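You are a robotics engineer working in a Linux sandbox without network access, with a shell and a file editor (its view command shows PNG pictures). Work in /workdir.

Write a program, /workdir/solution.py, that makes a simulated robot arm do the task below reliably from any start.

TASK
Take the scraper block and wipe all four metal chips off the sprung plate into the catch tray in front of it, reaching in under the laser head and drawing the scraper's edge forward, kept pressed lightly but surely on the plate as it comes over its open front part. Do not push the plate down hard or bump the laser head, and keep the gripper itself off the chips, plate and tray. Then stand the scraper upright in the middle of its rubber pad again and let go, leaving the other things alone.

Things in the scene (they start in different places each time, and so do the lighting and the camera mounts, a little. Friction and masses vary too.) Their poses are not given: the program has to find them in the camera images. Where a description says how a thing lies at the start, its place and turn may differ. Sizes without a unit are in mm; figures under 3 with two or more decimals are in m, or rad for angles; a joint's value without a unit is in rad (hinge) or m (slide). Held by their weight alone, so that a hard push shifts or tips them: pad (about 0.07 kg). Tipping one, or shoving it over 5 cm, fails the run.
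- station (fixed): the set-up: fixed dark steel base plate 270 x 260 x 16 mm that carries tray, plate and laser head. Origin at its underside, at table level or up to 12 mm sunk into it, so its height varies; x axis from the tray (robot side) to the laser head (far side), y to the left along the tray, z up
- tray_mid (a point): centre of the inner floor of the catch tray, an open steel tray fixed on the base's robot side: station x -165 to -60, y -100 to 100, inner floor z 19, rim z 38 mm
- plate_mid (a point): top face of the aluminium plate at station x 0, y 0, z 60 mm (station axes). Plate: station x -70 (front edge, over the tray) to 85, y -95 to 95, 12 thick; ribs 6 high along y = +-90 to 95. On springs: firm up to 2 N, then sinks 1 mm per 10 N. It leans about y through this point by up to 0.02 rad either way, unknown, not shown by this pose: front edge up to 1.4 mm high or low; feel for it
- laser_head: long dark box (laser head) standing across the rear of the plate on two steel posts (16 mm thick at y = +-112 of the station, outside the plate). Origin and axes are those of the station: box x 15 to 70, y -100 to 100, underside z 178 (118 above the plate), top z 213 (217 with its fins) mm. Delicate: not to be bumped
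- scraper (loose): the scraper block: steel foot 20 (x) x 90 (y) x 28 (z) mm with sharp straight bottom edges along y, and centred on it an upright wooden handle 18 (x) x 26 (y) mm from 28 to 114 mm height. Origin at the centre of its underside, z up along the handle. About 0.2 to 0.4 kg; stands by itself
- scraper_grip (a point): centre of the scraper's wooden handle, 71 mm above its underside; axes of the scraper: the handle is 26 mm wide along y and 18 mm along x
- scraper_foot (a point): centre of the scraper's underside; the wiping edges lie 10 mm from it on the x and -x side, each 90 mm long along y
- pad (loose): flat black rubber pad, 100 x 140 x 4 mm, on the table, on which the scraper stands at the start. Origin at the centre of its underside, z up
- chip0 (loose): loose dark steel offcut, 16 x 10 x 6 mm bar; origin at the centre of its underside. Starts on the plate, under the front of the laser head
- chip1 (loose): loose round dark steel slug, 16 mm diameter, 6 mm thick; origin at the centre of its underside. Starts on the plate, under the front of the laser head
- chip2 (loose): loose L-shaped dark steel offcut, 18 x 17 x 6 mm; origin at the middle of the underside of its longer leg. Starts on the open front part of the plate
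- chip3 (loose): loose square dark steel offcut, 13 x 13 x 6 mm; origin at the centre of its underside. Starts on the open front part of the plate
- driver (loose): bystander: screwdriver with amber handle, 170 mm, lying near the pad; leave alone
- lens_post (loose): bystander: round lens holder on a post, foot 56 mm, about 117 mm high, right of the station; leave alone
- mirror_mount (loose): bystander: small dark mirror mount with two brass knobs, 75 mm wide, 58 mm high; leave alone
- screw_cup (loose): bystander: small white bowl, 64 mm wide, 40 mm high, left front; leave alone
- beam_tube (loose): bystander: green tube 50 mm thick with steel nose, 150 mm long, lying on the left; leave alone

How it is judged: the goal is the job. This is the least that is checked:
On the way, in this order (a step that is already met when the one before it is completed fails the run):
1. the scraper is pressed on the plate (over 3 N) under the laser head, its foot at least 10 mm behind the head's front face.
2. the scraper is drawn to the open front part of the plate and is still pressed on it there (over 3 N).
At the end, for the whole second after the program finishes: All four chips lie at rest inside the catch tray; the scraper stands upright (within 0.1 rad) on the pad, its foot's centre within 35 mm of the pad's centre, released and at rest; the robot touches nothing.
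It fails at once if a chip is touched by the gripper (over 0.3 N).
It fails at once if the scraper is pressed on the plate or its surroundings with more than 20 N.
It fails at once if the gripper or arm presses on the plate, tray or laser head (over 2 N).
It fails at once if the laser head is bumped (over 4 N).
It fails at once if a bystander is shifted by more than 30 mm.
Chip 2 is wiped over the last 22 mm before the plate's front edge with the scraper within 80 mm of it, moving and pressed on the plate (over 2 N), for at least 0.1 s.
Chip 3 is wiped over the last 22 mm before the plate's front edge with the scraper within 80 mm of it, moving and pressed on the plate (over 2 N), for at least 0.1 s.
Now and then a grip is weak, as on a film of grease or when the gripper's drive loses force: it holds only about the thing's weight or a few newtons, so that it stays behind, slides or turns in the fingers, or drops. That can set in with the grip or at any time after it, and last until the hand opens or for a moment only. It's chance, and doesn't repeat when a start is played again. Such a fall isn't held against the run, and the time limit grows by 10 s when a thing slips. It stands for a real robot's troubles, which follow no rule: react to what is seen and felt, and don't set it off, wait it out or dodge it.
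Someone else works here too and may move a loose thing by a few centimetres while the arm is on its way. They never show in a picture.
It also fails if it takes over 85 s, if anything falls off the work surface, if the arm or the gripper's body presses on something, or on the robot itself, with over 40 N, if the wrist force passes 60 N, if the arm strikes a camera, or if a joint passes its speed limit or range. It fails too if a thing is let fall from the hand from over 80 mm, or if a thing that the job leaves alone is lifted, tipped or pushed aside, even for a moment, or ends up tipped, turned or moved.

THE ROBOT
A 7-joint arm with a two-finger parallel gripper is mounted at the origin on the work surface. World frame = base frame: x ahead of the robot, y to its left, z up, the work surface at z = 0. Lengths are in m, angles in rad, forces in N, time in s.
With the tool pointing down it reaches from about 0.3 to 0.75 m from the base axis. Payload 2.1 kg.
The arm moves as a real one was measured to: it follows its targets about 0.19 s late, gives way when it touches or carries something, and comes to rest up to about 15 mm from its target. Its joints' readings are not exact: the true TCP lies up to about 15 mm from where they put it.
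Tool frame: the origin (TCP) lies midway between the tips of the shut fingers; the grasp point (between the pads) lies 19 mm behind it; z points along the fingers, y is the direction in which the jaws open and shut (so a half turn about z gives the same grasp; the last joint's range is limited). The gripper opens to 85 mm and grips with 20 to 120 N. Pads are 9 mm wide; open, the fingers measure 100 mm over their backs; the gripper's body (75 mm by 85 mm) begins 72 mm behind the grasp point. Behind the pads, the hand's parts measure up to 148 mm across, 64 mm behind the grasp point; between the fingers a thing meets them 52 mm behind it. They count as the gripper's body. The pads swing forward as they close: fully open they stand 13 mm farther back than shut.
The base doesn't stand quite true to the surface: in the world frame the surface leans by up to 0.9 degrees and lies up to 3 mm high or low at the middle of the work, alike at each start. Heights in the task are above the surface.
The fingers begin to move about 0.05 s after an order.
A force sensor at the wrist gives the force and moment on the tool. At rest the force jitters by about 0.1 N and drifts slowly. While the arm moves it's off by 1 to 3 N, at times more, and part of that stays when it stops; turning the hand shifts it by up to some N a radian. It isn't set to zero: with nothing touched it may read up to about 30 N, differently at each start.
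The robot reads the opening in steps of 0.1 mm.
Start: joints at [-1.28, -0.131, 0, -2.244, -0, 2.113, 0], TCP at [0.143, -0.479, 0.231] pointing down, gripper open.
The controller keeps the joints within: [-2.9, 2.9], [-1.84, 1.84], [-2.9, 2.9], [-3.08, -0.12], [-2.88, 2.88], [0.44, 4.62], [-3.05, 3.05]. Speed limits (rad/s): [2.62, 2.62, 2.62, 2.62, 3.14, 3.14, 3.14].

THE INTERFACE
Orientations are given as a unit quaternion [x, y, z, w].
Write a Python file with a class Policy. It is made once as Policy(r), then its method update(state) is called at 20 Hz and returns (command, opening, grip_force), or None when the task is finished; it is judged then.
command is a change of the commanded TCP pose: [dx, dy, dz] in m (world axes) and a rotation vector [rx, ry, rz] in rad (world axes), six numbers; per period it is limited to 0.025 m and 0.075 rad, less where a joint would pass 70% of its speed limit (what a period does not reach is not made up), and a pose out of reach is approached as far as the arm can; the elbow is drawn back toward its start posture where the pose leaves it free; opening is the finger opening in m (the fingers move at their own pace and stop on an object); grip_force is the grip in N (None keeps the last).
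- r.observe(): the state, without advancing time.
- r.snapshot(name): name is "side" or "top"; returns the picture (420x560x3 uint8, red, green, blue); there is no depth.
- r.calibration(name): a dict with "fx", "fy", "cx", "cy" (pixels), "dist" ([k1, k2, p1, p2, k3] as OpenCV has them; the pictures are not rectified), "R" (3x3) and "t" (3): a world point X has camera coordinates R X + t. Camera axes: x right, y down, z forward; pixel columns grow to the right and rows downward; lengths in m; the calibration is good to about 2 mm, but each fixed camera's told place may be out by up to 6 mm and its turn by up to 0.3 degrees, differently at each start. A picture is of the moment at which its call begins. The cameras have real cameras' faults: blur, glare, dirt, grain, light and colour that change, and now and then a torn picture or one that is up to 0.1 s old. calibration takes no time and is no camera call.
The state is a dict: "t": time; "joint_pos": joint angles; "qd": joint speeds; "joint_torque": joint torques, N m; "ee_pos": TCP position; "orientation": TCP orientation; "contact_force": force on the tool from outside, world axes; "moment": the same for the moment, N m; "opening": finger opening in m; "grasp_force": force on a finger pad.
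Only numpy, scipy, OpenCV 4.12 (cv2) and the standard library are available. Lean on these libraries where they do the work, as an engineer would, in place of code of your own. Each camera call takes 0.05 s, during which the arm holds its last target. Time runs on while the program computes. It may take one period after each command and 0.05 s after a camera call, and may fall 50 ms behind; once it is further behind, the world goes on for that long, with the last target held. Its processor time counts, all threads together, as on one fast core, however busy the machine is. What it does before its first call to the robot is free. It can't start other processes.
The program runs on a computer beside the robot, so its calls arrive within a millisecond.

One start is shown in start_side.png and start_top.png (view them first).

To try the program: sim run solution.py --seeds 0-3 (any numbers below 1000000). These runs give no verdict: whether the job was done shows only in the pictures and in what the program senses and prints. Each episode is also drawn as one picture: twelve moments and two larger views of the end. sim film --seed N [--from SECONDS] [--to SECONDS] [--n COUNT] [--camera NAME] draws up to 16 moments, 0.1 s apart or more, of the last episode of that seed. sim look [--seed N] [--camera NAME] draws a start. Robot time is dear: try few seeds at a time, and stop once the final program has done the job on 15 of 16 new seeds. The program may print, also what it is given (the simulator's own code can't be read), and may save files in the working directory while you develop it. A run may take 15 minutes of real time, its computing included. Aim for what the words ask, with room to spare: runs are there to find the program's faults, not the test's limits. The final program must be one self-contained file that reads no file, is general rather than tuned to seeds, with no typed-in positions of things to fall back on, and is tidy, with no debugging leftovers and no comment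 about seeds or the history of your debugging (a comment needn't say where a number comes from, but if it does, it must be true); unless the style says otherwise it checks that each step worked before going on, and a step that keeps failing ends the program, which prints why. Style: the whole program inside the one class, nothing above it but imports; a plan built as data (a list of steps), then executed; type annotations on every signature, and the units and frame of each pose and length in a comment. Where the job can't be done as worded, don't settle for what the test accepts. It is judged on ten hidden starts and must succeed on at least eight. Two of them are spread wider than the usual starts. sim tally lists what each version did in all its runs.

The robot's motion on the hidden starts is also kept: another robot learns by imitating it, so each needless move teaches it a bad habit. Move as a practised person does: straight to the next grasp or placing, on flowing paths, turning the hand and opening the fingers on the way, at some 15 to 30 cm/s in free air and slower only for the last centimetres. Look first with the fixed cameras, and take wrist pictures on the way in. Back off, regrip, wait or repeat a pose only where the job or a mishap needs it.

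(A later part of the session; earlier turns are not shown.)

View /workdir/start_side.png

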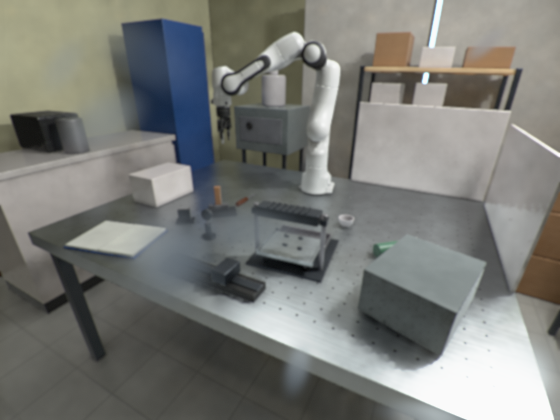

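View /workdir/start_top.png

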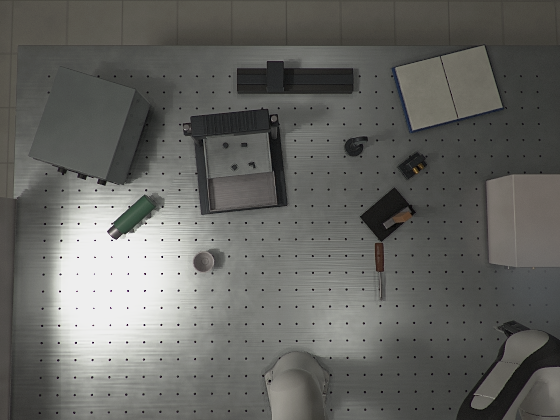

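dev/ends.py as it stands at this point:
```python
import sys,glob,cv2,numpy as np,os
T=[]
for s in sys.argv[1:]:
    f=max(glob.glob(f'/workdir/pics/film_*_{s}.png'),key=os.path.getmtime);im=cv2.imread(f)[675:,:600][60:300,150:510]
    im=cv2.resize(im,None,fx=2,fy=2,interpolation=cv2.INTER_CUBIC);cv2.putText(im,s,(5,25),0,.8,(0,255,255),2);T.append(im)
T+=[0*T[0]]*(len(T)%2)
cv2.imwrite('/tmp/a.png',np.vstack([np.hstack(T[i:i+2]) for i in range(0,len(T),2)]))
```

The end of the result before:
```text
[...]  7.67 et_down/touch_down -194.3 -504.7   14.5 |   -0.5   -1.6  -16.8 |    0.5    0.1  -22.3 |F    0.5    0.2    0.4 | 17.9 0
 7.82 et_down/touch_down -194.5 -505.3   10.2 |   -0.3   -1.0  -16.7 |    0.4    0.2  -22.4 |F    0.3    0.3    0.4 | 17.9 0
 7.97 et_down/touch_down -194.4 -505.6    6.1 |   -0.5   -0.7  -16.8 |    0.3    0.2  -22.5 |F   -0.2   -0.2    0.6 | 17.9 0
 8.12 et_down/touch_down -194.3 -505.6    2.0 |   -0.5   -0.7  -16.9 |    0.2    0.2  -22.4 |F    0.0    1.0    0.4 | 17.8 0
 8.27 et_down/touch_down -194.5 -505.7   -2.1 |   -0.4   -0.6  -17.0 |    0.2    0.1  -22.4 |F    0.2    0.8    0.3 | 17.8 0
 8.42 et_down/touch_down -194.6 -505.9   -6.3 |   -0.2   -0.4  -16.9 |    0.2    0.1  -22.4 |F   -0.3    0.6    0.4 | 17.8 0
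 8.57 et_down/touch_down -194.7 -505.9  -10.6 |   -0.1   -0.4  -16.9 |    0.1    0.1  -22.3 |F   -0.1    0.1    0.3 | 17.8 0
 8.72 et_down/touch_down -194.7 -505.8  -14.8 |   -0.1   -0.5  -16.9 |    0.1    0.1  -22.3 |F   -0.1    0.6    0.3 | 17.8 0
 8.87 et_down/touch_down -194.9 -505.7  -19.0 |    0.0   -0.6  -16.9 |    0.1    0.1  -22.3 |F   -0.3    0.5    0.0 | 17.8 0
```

```bash
cd /workdir; awk 'length>120{print NR}' solution.py; python3 -m pyflakes solution.py 2>&1 | head; grep -n -i -E "seed|debug|todo|open\(" solution.py; sed -n '/def at_home/,/def look(/p' solution.py; sim run solution.py --seeds 200-205 | grep -v -e drawn -e printed; python3 dev/ends.py 200 201 202 203 204 205
```

View /tmp/a.png

```text
    def at_home(self) -> bool:
        return not self.fallen() and np.linalg.norm(self.gap(self.scraper, self.pad)[:2]) < 0.022

    def fallen(self) -> bool:
        return self.scraper[2, 2] < 0.9

    @staticmethod
    def flat(lying: np.ndarray) -> bool:
        """Whether a fallen scraper is on its broad side, not on its foot's end."""
        return lying[2, 0] > 0.5

    def weak(self) -> bool:
        return self.state["grasp_force"] < 0.35 * self.GRIP

    # ------------------------------------------------------------------ planning

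    def wrist_distance(self, hand: np.ndarray) -> float:
        """From the shoulder to the wrist's centre (m), with the TCP at the pose `hand`."""
        axis = hand[:3, 2]
        out = hand[:3, 3] - 0.298 * axis - (0, 0, 0.333)
        return float(np.hypot(out @ axis, np.linalg.norm(np.cross(out, axis)) - 0.088))

    def twist(self, hand: np.ndarray) -> float:
        """About where the last joint stands (rad) with the TCP at the pose `hand`."""
        angle = np.arctan2(hand[1, 3], hand[0, 3]) - np.arctan2(hand[1, 1], hand[0, 1]) - np.pi / 2
        return (angle + np.pi) % (2 * np.pi) - np.pi

    def over(self, scraper: np.ndarray, height: float) -> np.ndarray:
        """Pose of the wiping edge with the scraper `height` m above the pose `scraper`."""
        return self.moved(scraper @ self.pose((-0.01, 0, 0)), (0, 0, height))

    def support(self, point: np.ndarray) -> float:
        """World height (m) of the station, pad or table under a world point."""
        height = 0.0
        for frame, model in ((self.pad, self.PAD), (self.station, self.STATION)):
            x, y, _ = (point - frame[:3, 3]) @ frame[:3, :3] * 1e3
            for (x0, x1, y0, y1, _, z), material in model:
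                if x0 < x < x1 and y0 < y < y1:
                    height = frame[2, 3] + (19 if material == "tray" else z) / 1e3
        return height

    def grasp_pose(self, scraper: np.ndarray, distance: float = 0.0) -> np.ndarray:
        """TCP pose `distance` m short of the grasp on a scraper standing at `scraper`. It slants as far
        as the arm's reach allows."""
        down = self.pose((0, 0, -0.022), np.pi * np.sqrt(0.5) * np.array([1, -1, 0]))
        for slant in np.arange(self.SLANT, 0, -0.03):
            hand = scraper @ self.pose((0, 0, 0.092), (slant, 0, 0)) @ down
            if self.wrist_distance(hand @ self.pose((0, 0, -max(distance, 0.075)))) < self.WRIST_REACH[1]:
                break
        return hand @ self.pose((0, 0, -distance))

    def pinch_pose(self, lying: np.ndarray) -> np.ndarray:
        """TCP pose for a scraper lying at `lying`. The hand leans toward the handle's end, as far as
        reach and the station allow, which keeps it off the table once the scraper is upright."""
        # Tool frame: points on the hand's axis, and the radius of the hand and wrist about each.
        backs, radii = np.array([0.08, 0.11, 0.15, 0.2, 0.25, 0.3]), np.array([0.045] * 3 + [0.06] * 3)
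        boxes = np.array([box for box, _ in self.STATION + self.HEAD]) / 1e3
        if self.flat(lying):
            grip, most = lying @ self.pose((-0.003, 0, 0.068)), 0.62
        else:
            grip, most = lying @ self.pose((0, 0.006, 0.068), (0, 0, -np.pi / 2)), 0.46
        for slant in np.arange(most, 0.1, -0.04):
            hand = grip @ self.pose(turn=(0, -np.pi / 2 - slant, 0))
            local = np.linalg.inv(self.station) @ hand
            axis = (local[:3, 3] - backs[:, None] * local[:3, 2])[:, None]
            room = np.linalg.norm(axis - np.clip(axis, boxes[:, ::2], boxes[:, 1::2]), axis=2).min(axis=1)
            reach = self.wrist_distance(self.moved(hand, (0, 0, 0.1)))
            if (room > radii).all() and self.WRIST_REACH[0] < reach < self.WRIST_REACH[1]:
                return min((hand, hand @ self.pose(turn=(0, 0, np.pi))), key=lambda h: abs(self.twist(h) - 0.4))
        raise self.Mishap("it lies where the hand cannot reach it safely")

    def lookout(self, place: np.ndarray, distance: float) -> np.ndarray:
        """TCP pose `distance` m short of a grasp at `place`, turned so the forearm hides neither."""
        x, y, z = place[:3, 3]
        heading = np.clip(self.heading(place), -0.8, np.arctan2(y, x) + 0.6)
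        return self.grasp_pose(self.upright((x, y, z, heading)), distance)

    def edge(self, x: float, y: float, height: float, tilt: float) -> np.ndarray:
        """Pose of the wiping edge at station (x, y), `height` above the plate, the handle leaning
        toward the robot by `tilt`, or by less where the arm cannot fold that far."""
        while True:
            edge = self.station @ self.pose((x, y, self.PLATE + height), (0, -tilt, 0))
            if tilt < 0.3 or self.wrist_distance(edge @ np.linalg.inv(self.tip)) > self.WRIST_REACH[0]:
                return edge
            tilt -= 0.004

    def next_stroke(self) -> tuple[float, float, float]:
        """Station x and y at which the next stroke begins, and the scraper's tilt for it."""
        xs, ys = self.chips.T
        low = ys.min()
        high = ys[ys < low + 0.062].max()
        lanes = np.clip(np.linspace(high - 0.031, low + 0.031, 15), -0.037, 0.037)
        offsets = abs(ys - lanes[:, None])
        grazed = ((offsets > 0.036) & (offsets < 0.058)).sum(axis=1)
        y = lanes[np.argmin(grazed + abs(lanes - (low + high) / 2))]
        x = xs[abs(ys - y) < 0.06].max() + 0.022
        if not self.reached_in:
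            x = max(x, 0.03)
        shares = np.array(list(itertools.product((0, 0.5, 1), repeat=3)))
        parts = self.solids(self.SCRAPER, self.pose((0.01, 0, 0)))
        parts += self.placed(self.hand_solids(), np.linalg.inv(self.tip))
        points = np.vstack([c[0] + shares @ (c[[4, 2, 1]] - c[0]) for c, _ in parts])  # m, edge frame
        for tilt in np.arange(0.7, 1.15, 0.01):
            p = points @ self.pose(turn=(0, -tilt, 0))[:3, :3].T + (x, y, self.PLATE + self.HOVER)
            if np.hypot(np.maximum(0.015 - p[:, 0], 0), np.maximum(0.178 - p[:, 2], 0)).min() > self.HEAD_GAP:
                return x, y, tilt
        raise self.Mishap("a chip lies too far under the laser head")

    def clear_height(self, a: np.ndarray, b: np.ndarray) -> float:
        """World height (m) at which the foot passes between two poses: more if the first top
        picture shows anything dark near the way, since that may be the tall lens post."""
        d = self.gap(b, a)
        way = self.upright((*a[:2, 3], 0.01, np.arctan2(d[1], d[0])))
        xs, ys = np.arange(-0.1, np.hypot(*d[:2]) + 0.1, 0.005), np.arange(-0.15, 0.151, 0.005)
        grey = self.rectify("top", self.backdrop["top"].mean(2), way, xs, ys)
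        dark = grey < 0.72 * ndimage.grey_closing(grey, 19)
        points = self.grid(way, xs, ys)
        for frame, (x0, x1, half) in ((self.station, (-0.19, 0.17, 0.155)), (self.pad, (-0.065, 0.065, 0.085))):
            x, y, _ = np.moveaxis((points - frame[:3, 3]) @ frame[:3, :3], -1, 0)
            dark &= ~((x > x0) & (x < x1) & (abs(y) < half))
        blocked = ndimage.binary_opening(dark, np.ones((7, 7)))[20:-20, abs(ys) < 0.05].any()
        return 0.15 if blocked else 0.09

    # ------------------------------------------------------------------ motion

    def read(self) -> np.ndarray:
        """The TCP pose as the arm reads it."""
        return self.pose(self.state["ee_pos"], Rotation.from_quat(self.state["orientation"]).as_rotvec())

    def actual(self) -> np.ndarray:
        """The pose of what is steered."""
        return self.moved(self.read(), self.bias) @ self.tip

    def aim(self) -> np.ndarray:
        """The pose last asked of what is steered."""
        return self.moved(self.target, self.bias) @ self.tip

    def held(self, hand: np.ndarray) -> np.ndarray:
        """The held scraper's pose when the arm reads the TCP pose `hand`."""
        return self.moved(hand, self.bias) @ self.tip @ self.pose((0.01, 0, 0))

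    def force(self, periods: int) -> np.ndarray:
        return np.mean(self.forces[-periods:], axis=0)

    def sense(self, state: dict) -> None:
        """Takes in a new state, and advances the model of the arm's lag to its time."""
        for _ in range(min(round((state["t"] - self.state["t"]) / 0.025), 30)):
            first = self.moved(self.lagged[0], 0.215 * self.gap(self.target, self.lagged[0]))
            self.lagged = [first, self.moved(self.lagged[1], 0.215 * self.gap(first, self.lagged[1]))]
        self.state = state
        self.forces.append(state["contact_force"])

    def steer(self, goal: np.ndarray, pressing: bool = False) -> np.ndarray:
        """The command that aims at the pose `goal`. Feedback removes what the arm is off by beyond
        its usual lag; not in height while `pressing`, where the arm is meant to give way."""
        if self.holding and self.state["opening"] < 0.011:
            self.let_go()
            self.scraper = None
            raise self.Mishap("the scraper has left the hand")
        hand = self.read()
        error = self.gap(self.lagged[1] @ self.tip, hand @ self.tip)
        if np.linalg.norm(error[:3]) > 0.08:
            self.target, self.lagged, self.error = hand, [hand, hand], np.zeros(6)
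            raise self.Mishap("the arm does not follow")
        fix = self.KI * self.DT * error + self.KP * (error - self.error)
        if pressing:
            fix[2] = 0
        fix[:3] -= np.cross(fix[3:], hand[:3, :3] @ self.tip[:3, 3])
        target = self.moved(goal @ np.linalg.inv(self.tip), -self.bias)
        command = self.gap(target, self.target) + fix
        self.target, self.error = target, error
        return command

    def glide(self, goals: list[np.ndarray], speed: float = 0.28, guard: float = 12.0,
              pressing: bool = False) -> Motion:
        """Flows through the poses `goals` at up to `speed` m/s. The legs overlap in time, which
        rounds the corners. Slows down for fast joints, and backs off from a force over `guard` N."""
        start = self.aim()
        legs, begin, span = [], 0.0, 0.0
        for a, b in zip([start, *goals], goals):
            d = self.gap(b, a)
            length, angle = np.linalg.norm(d[:3]), np.linalg.norm(d[3:])
            last, span = span, max(1.5 * length / speed, 0.38 * angle / speed, 2.8 * length ** 0.5, 0.3)
            begin += last - 0.5 * min(last, span)
            legs.append((d, begin, span))
        zero, t, rate, trail = self.force(4), 0.0, 1.0, [start]
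        while t < begin + span:
            load = (abs(self.state["qd"]) / self.JOINT_SPEEDS).max()
            rate = min(rate + 0.08, np.interp(load, (0.4, 0.65), (1, 0.3)))
            t += rate * self.DT
            goal = start
            for d, t0, duration in legs:
                u = np.clip((t - t0) / duration, 0, 1)
                goal = self.moved(goal, d * u * u * (3 - 2 * u))
            yield self.steer(goal, pressing)
            trail.append(goal)
            push = self.force(2) - zero
            if not pressing and len(trail) > 8 and np.linalg.norm(push) > guard:
                for goal in trail[::-2]:
                    yield self.steer(goal)
                raise self.Mishap("something is in the way")

    def settle(self, speed: float = 0.03, tolerance: float = 0.008) -> Motion:
        """Lets the arm catch up: to within `tolerance` m of its aim, and slower than `speed` m/s."""
        for _ in range(20):
            before = self.actual()
            yield self.steer(self.aim())
            step, off = (np.linalg.norm(self.gap(other, self.actual())[:3]) for other in (before, self.aim()))
            if step < speed * self.DT and off < tolerance:
                return

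    # ------------------------------------------------------------------ finding things

    def look(self, name: str, count: int = 3) -> tuple[np.ndarray, np.ndarray]:
seed 200: ran (23.87 s, 0.72 s of it while the program computed)
  peaks (forces smoothed over 0.04 s; joint_speed as a share of its limit): {'wrist_N': 7.52, 'joint_speed': 0.36}
    Done: the plate is clear and the scraper stands on its pad.
seed 201: ran (22.04 s, 0.69 s of it while the program computed)
  peaks (forces smoothed over 0.04 s; joint_speed as a share of its limit): {'wrist_N': 6.98, 'joint_speed': 0.5}
    Done: the plate is clear and the scraper stands on its pad.
seed 202: ran (30.63 s, 1.48 s of it while the program computed)
  peaks (forces smoothed over 0.04 s; joint_speed as a share of its limit): {'wrist_N': 6.56, 'joint_speed': 0.43}
    5.5 s, carry to the plate: the scraper has left the hand
    Done: the plate is clear and the scraper stands on its pad.
seed 203: ran (24.37 s, 0.78 s of it while the program computed)
  peaks (forces smoothed over 0.04 s; joint_speed as a share of its limit): {'wrist_N': 8.32, 'joint_speed': 0.43}
    Done: the plate is clear and the scraper stands on its pad.
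seed 204: ran (22.66 s, 0.71 s of it while the program computed)
  peaks (forces smoothed over 0.04 s; joint_speed as a share of its limit): {'wrist_N': 7.6, 'joint_speed': 0.3}
    Done: the plate is clear and the scraper stands on its pad.
seed 205: ran (24.18 s, 0.78 s of it while the program computed)
  peaks (forces smoothed over 0.04 s; joint_speed as a share of its limit): {'wrist_N': 7.15, 'joint_speed': 0.37}
    Done: the plate is clear and the scraper stands on its pad.
6 run
```

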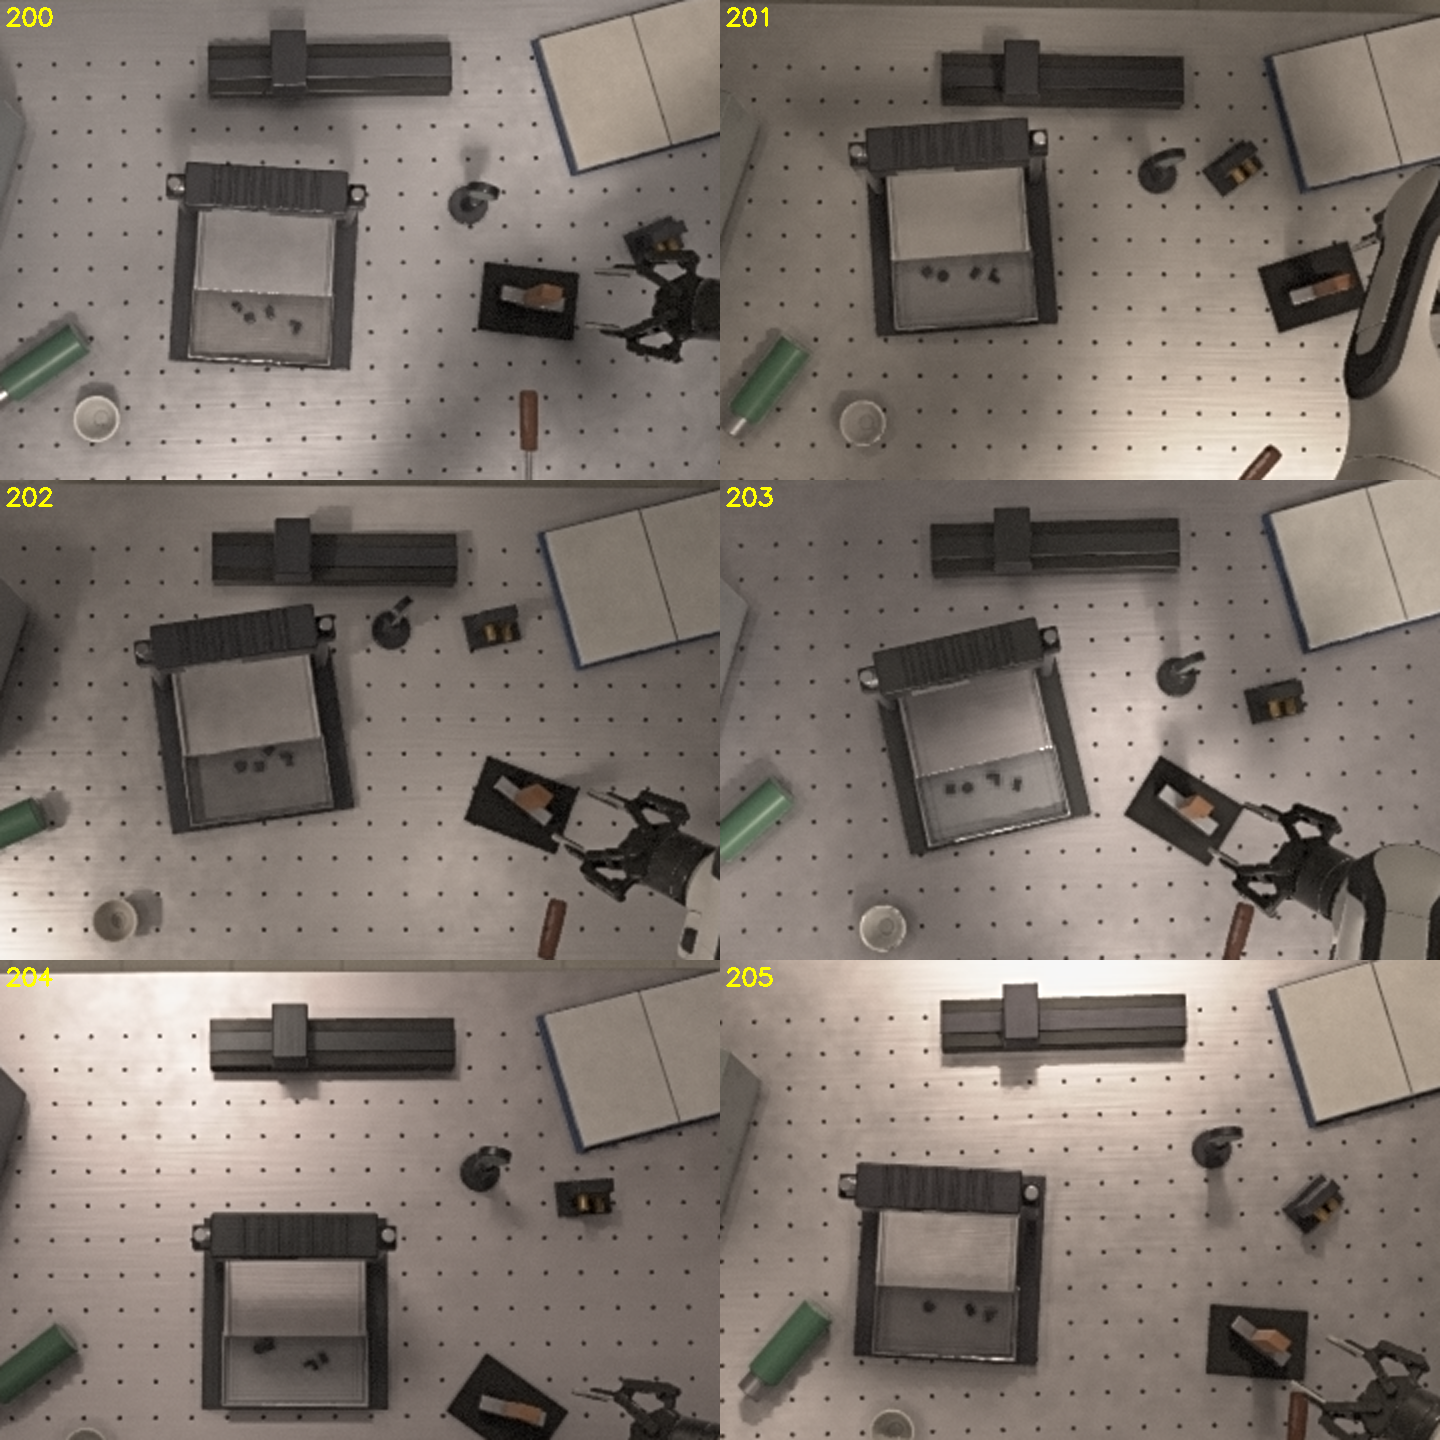

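```bash
cd /workdir; for t in 1 16.6 17.4 18.2 19 24; do sim film --seed 205 --from $t --to $t --n 1 --camera top >/dev/null; done; python3 - <<'E'
import cv2,glob,os,numpy as np
F=sorted(glob.glob('/workdir/pics/part_*_205.png'),key=os.path.getmtime)[-6:];T=[]
for f in F:
    im=cv2.imread(f)
    T.append(cv2.resize(im[180:260,222:302],(480,480),interpolation=cv2.INTER_CUBIC))
cv2.imwrite('/tmp/a.png',cv2.convertScaleAbs(np.vstack([np.hstack(T[:3]),np.hstack(T[3:])]),alpha=1.6))
im=cv2.imread(max(glob.glob('/workdir/pics/film_*_205.png'),key=os.path.getmtime))[675:]
a=cv2.resize(im[215:265,222:302],None,fx=9,fy=9,interpolation=cv2.INTER_CUBIC);b=cv2.resize(im[180:280,820:980],None,fx=4.5,fy=4.5,interpolation=cv2.INTER_CUBIC)
cv2.imwrite('/tmp/b.png',np.hstack([cv2.convertScaleAbs(a,alpha=2.5,beta=-50),b]))
E
```

View /tmp/a.png

View /tmp/b.png

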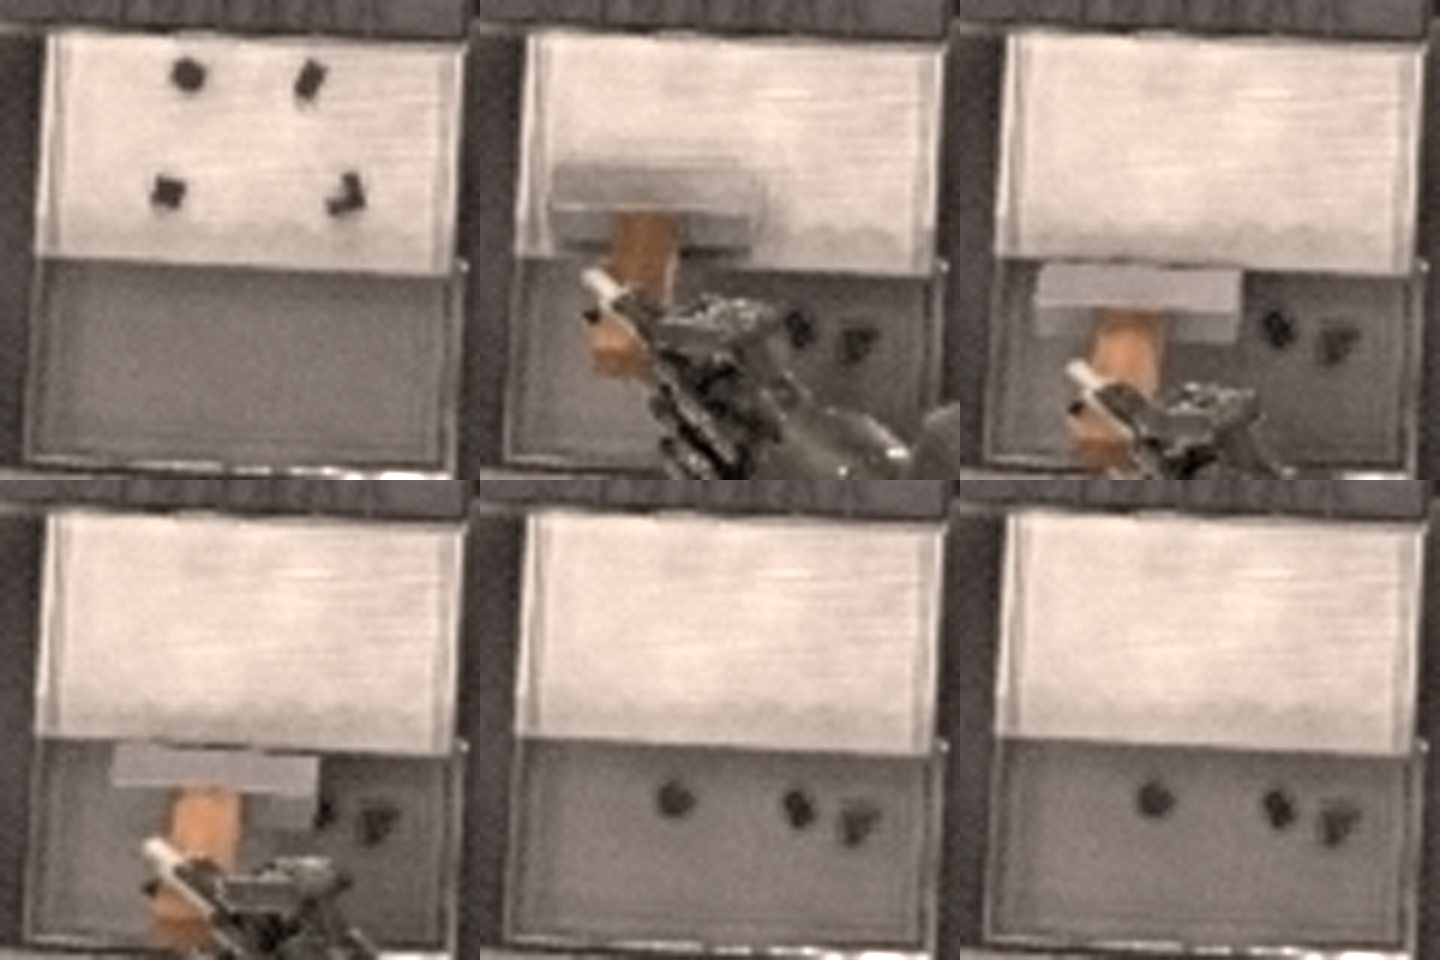

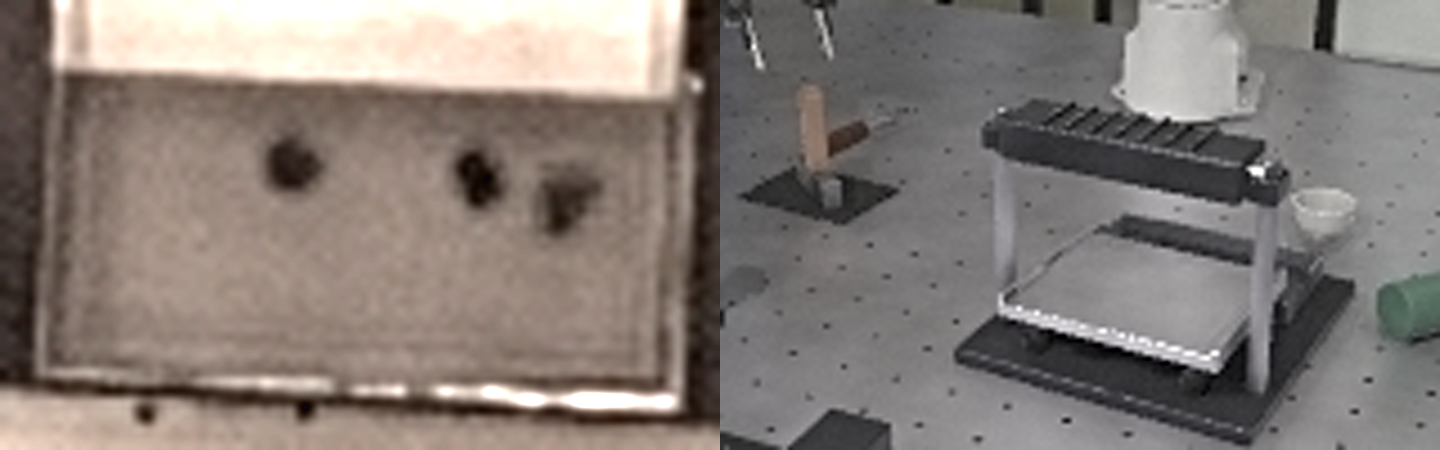

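```bash
cd /workdir; sim run solution.py --seeds 206-211 | grep -v -e drawn -e printed; python3 dev/ends.py 206 207 208 209 210 211
```

View /tmp/a.png

```text
seed 206: ran (26.87 s, 0.77 s of it while the program computed)
  peaks (forces smoothed over 0.04 s; joint_speed as a share of its limit): {'wrist_N': 7.12, 'joint_speed': 0.49}
    Done: the plate is clear and the scraper stands on its pad.
seed 207: ran (23.07 s, 0.72 s of it while the program computed)
  peaks (forces smoothed over 0.04 s; joint_speed as a share of its limit): {'wrist_N': 8.16, 'joint_speed': 0.46}
    Done: the plate is clear and the scraper stands on its pad.
seed 208: ran (19.66 s, 0.76 s of it while the program computed)
  peaks (forces smoothed over 0.04 s; joint_speed as a share of its limit): {'wrist_N': 5.93, 'joint_speed': 0.42}
    Done: the plate is clear and the scraper stands on its pad.
seed 209: ran (23.76 s, 0.76 s of it while the program computed)
  peaks (forces smoothed over 0.04 s; joint_speed as a share of its limit): {'wrist_N': 7.33, 'joint_speed': 0.48}
    Done: the plate is clear and the scraper stands on its pad.
seed 210: ran (23.67 s, 0.78 s of it while the program computed)
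  peaks (forces smoothed over 0.04 s; joint_speed as a share of its limit): {'wrist_N': 7.41, 'joint_speed': 0.53}
    Done: the plate is clear and the scraper stands on its pad.
seed 211: ran (24.87 s, 0.82 s of it while the program computed)
  peaks (forces smoothed over 0.04 s; joint_speed as a share of its limit): {'wrist_N': 7.39, 'joint_speed': 0.55}
    Done: the plate is clear and the scraper stands on its pad.
6 run
```

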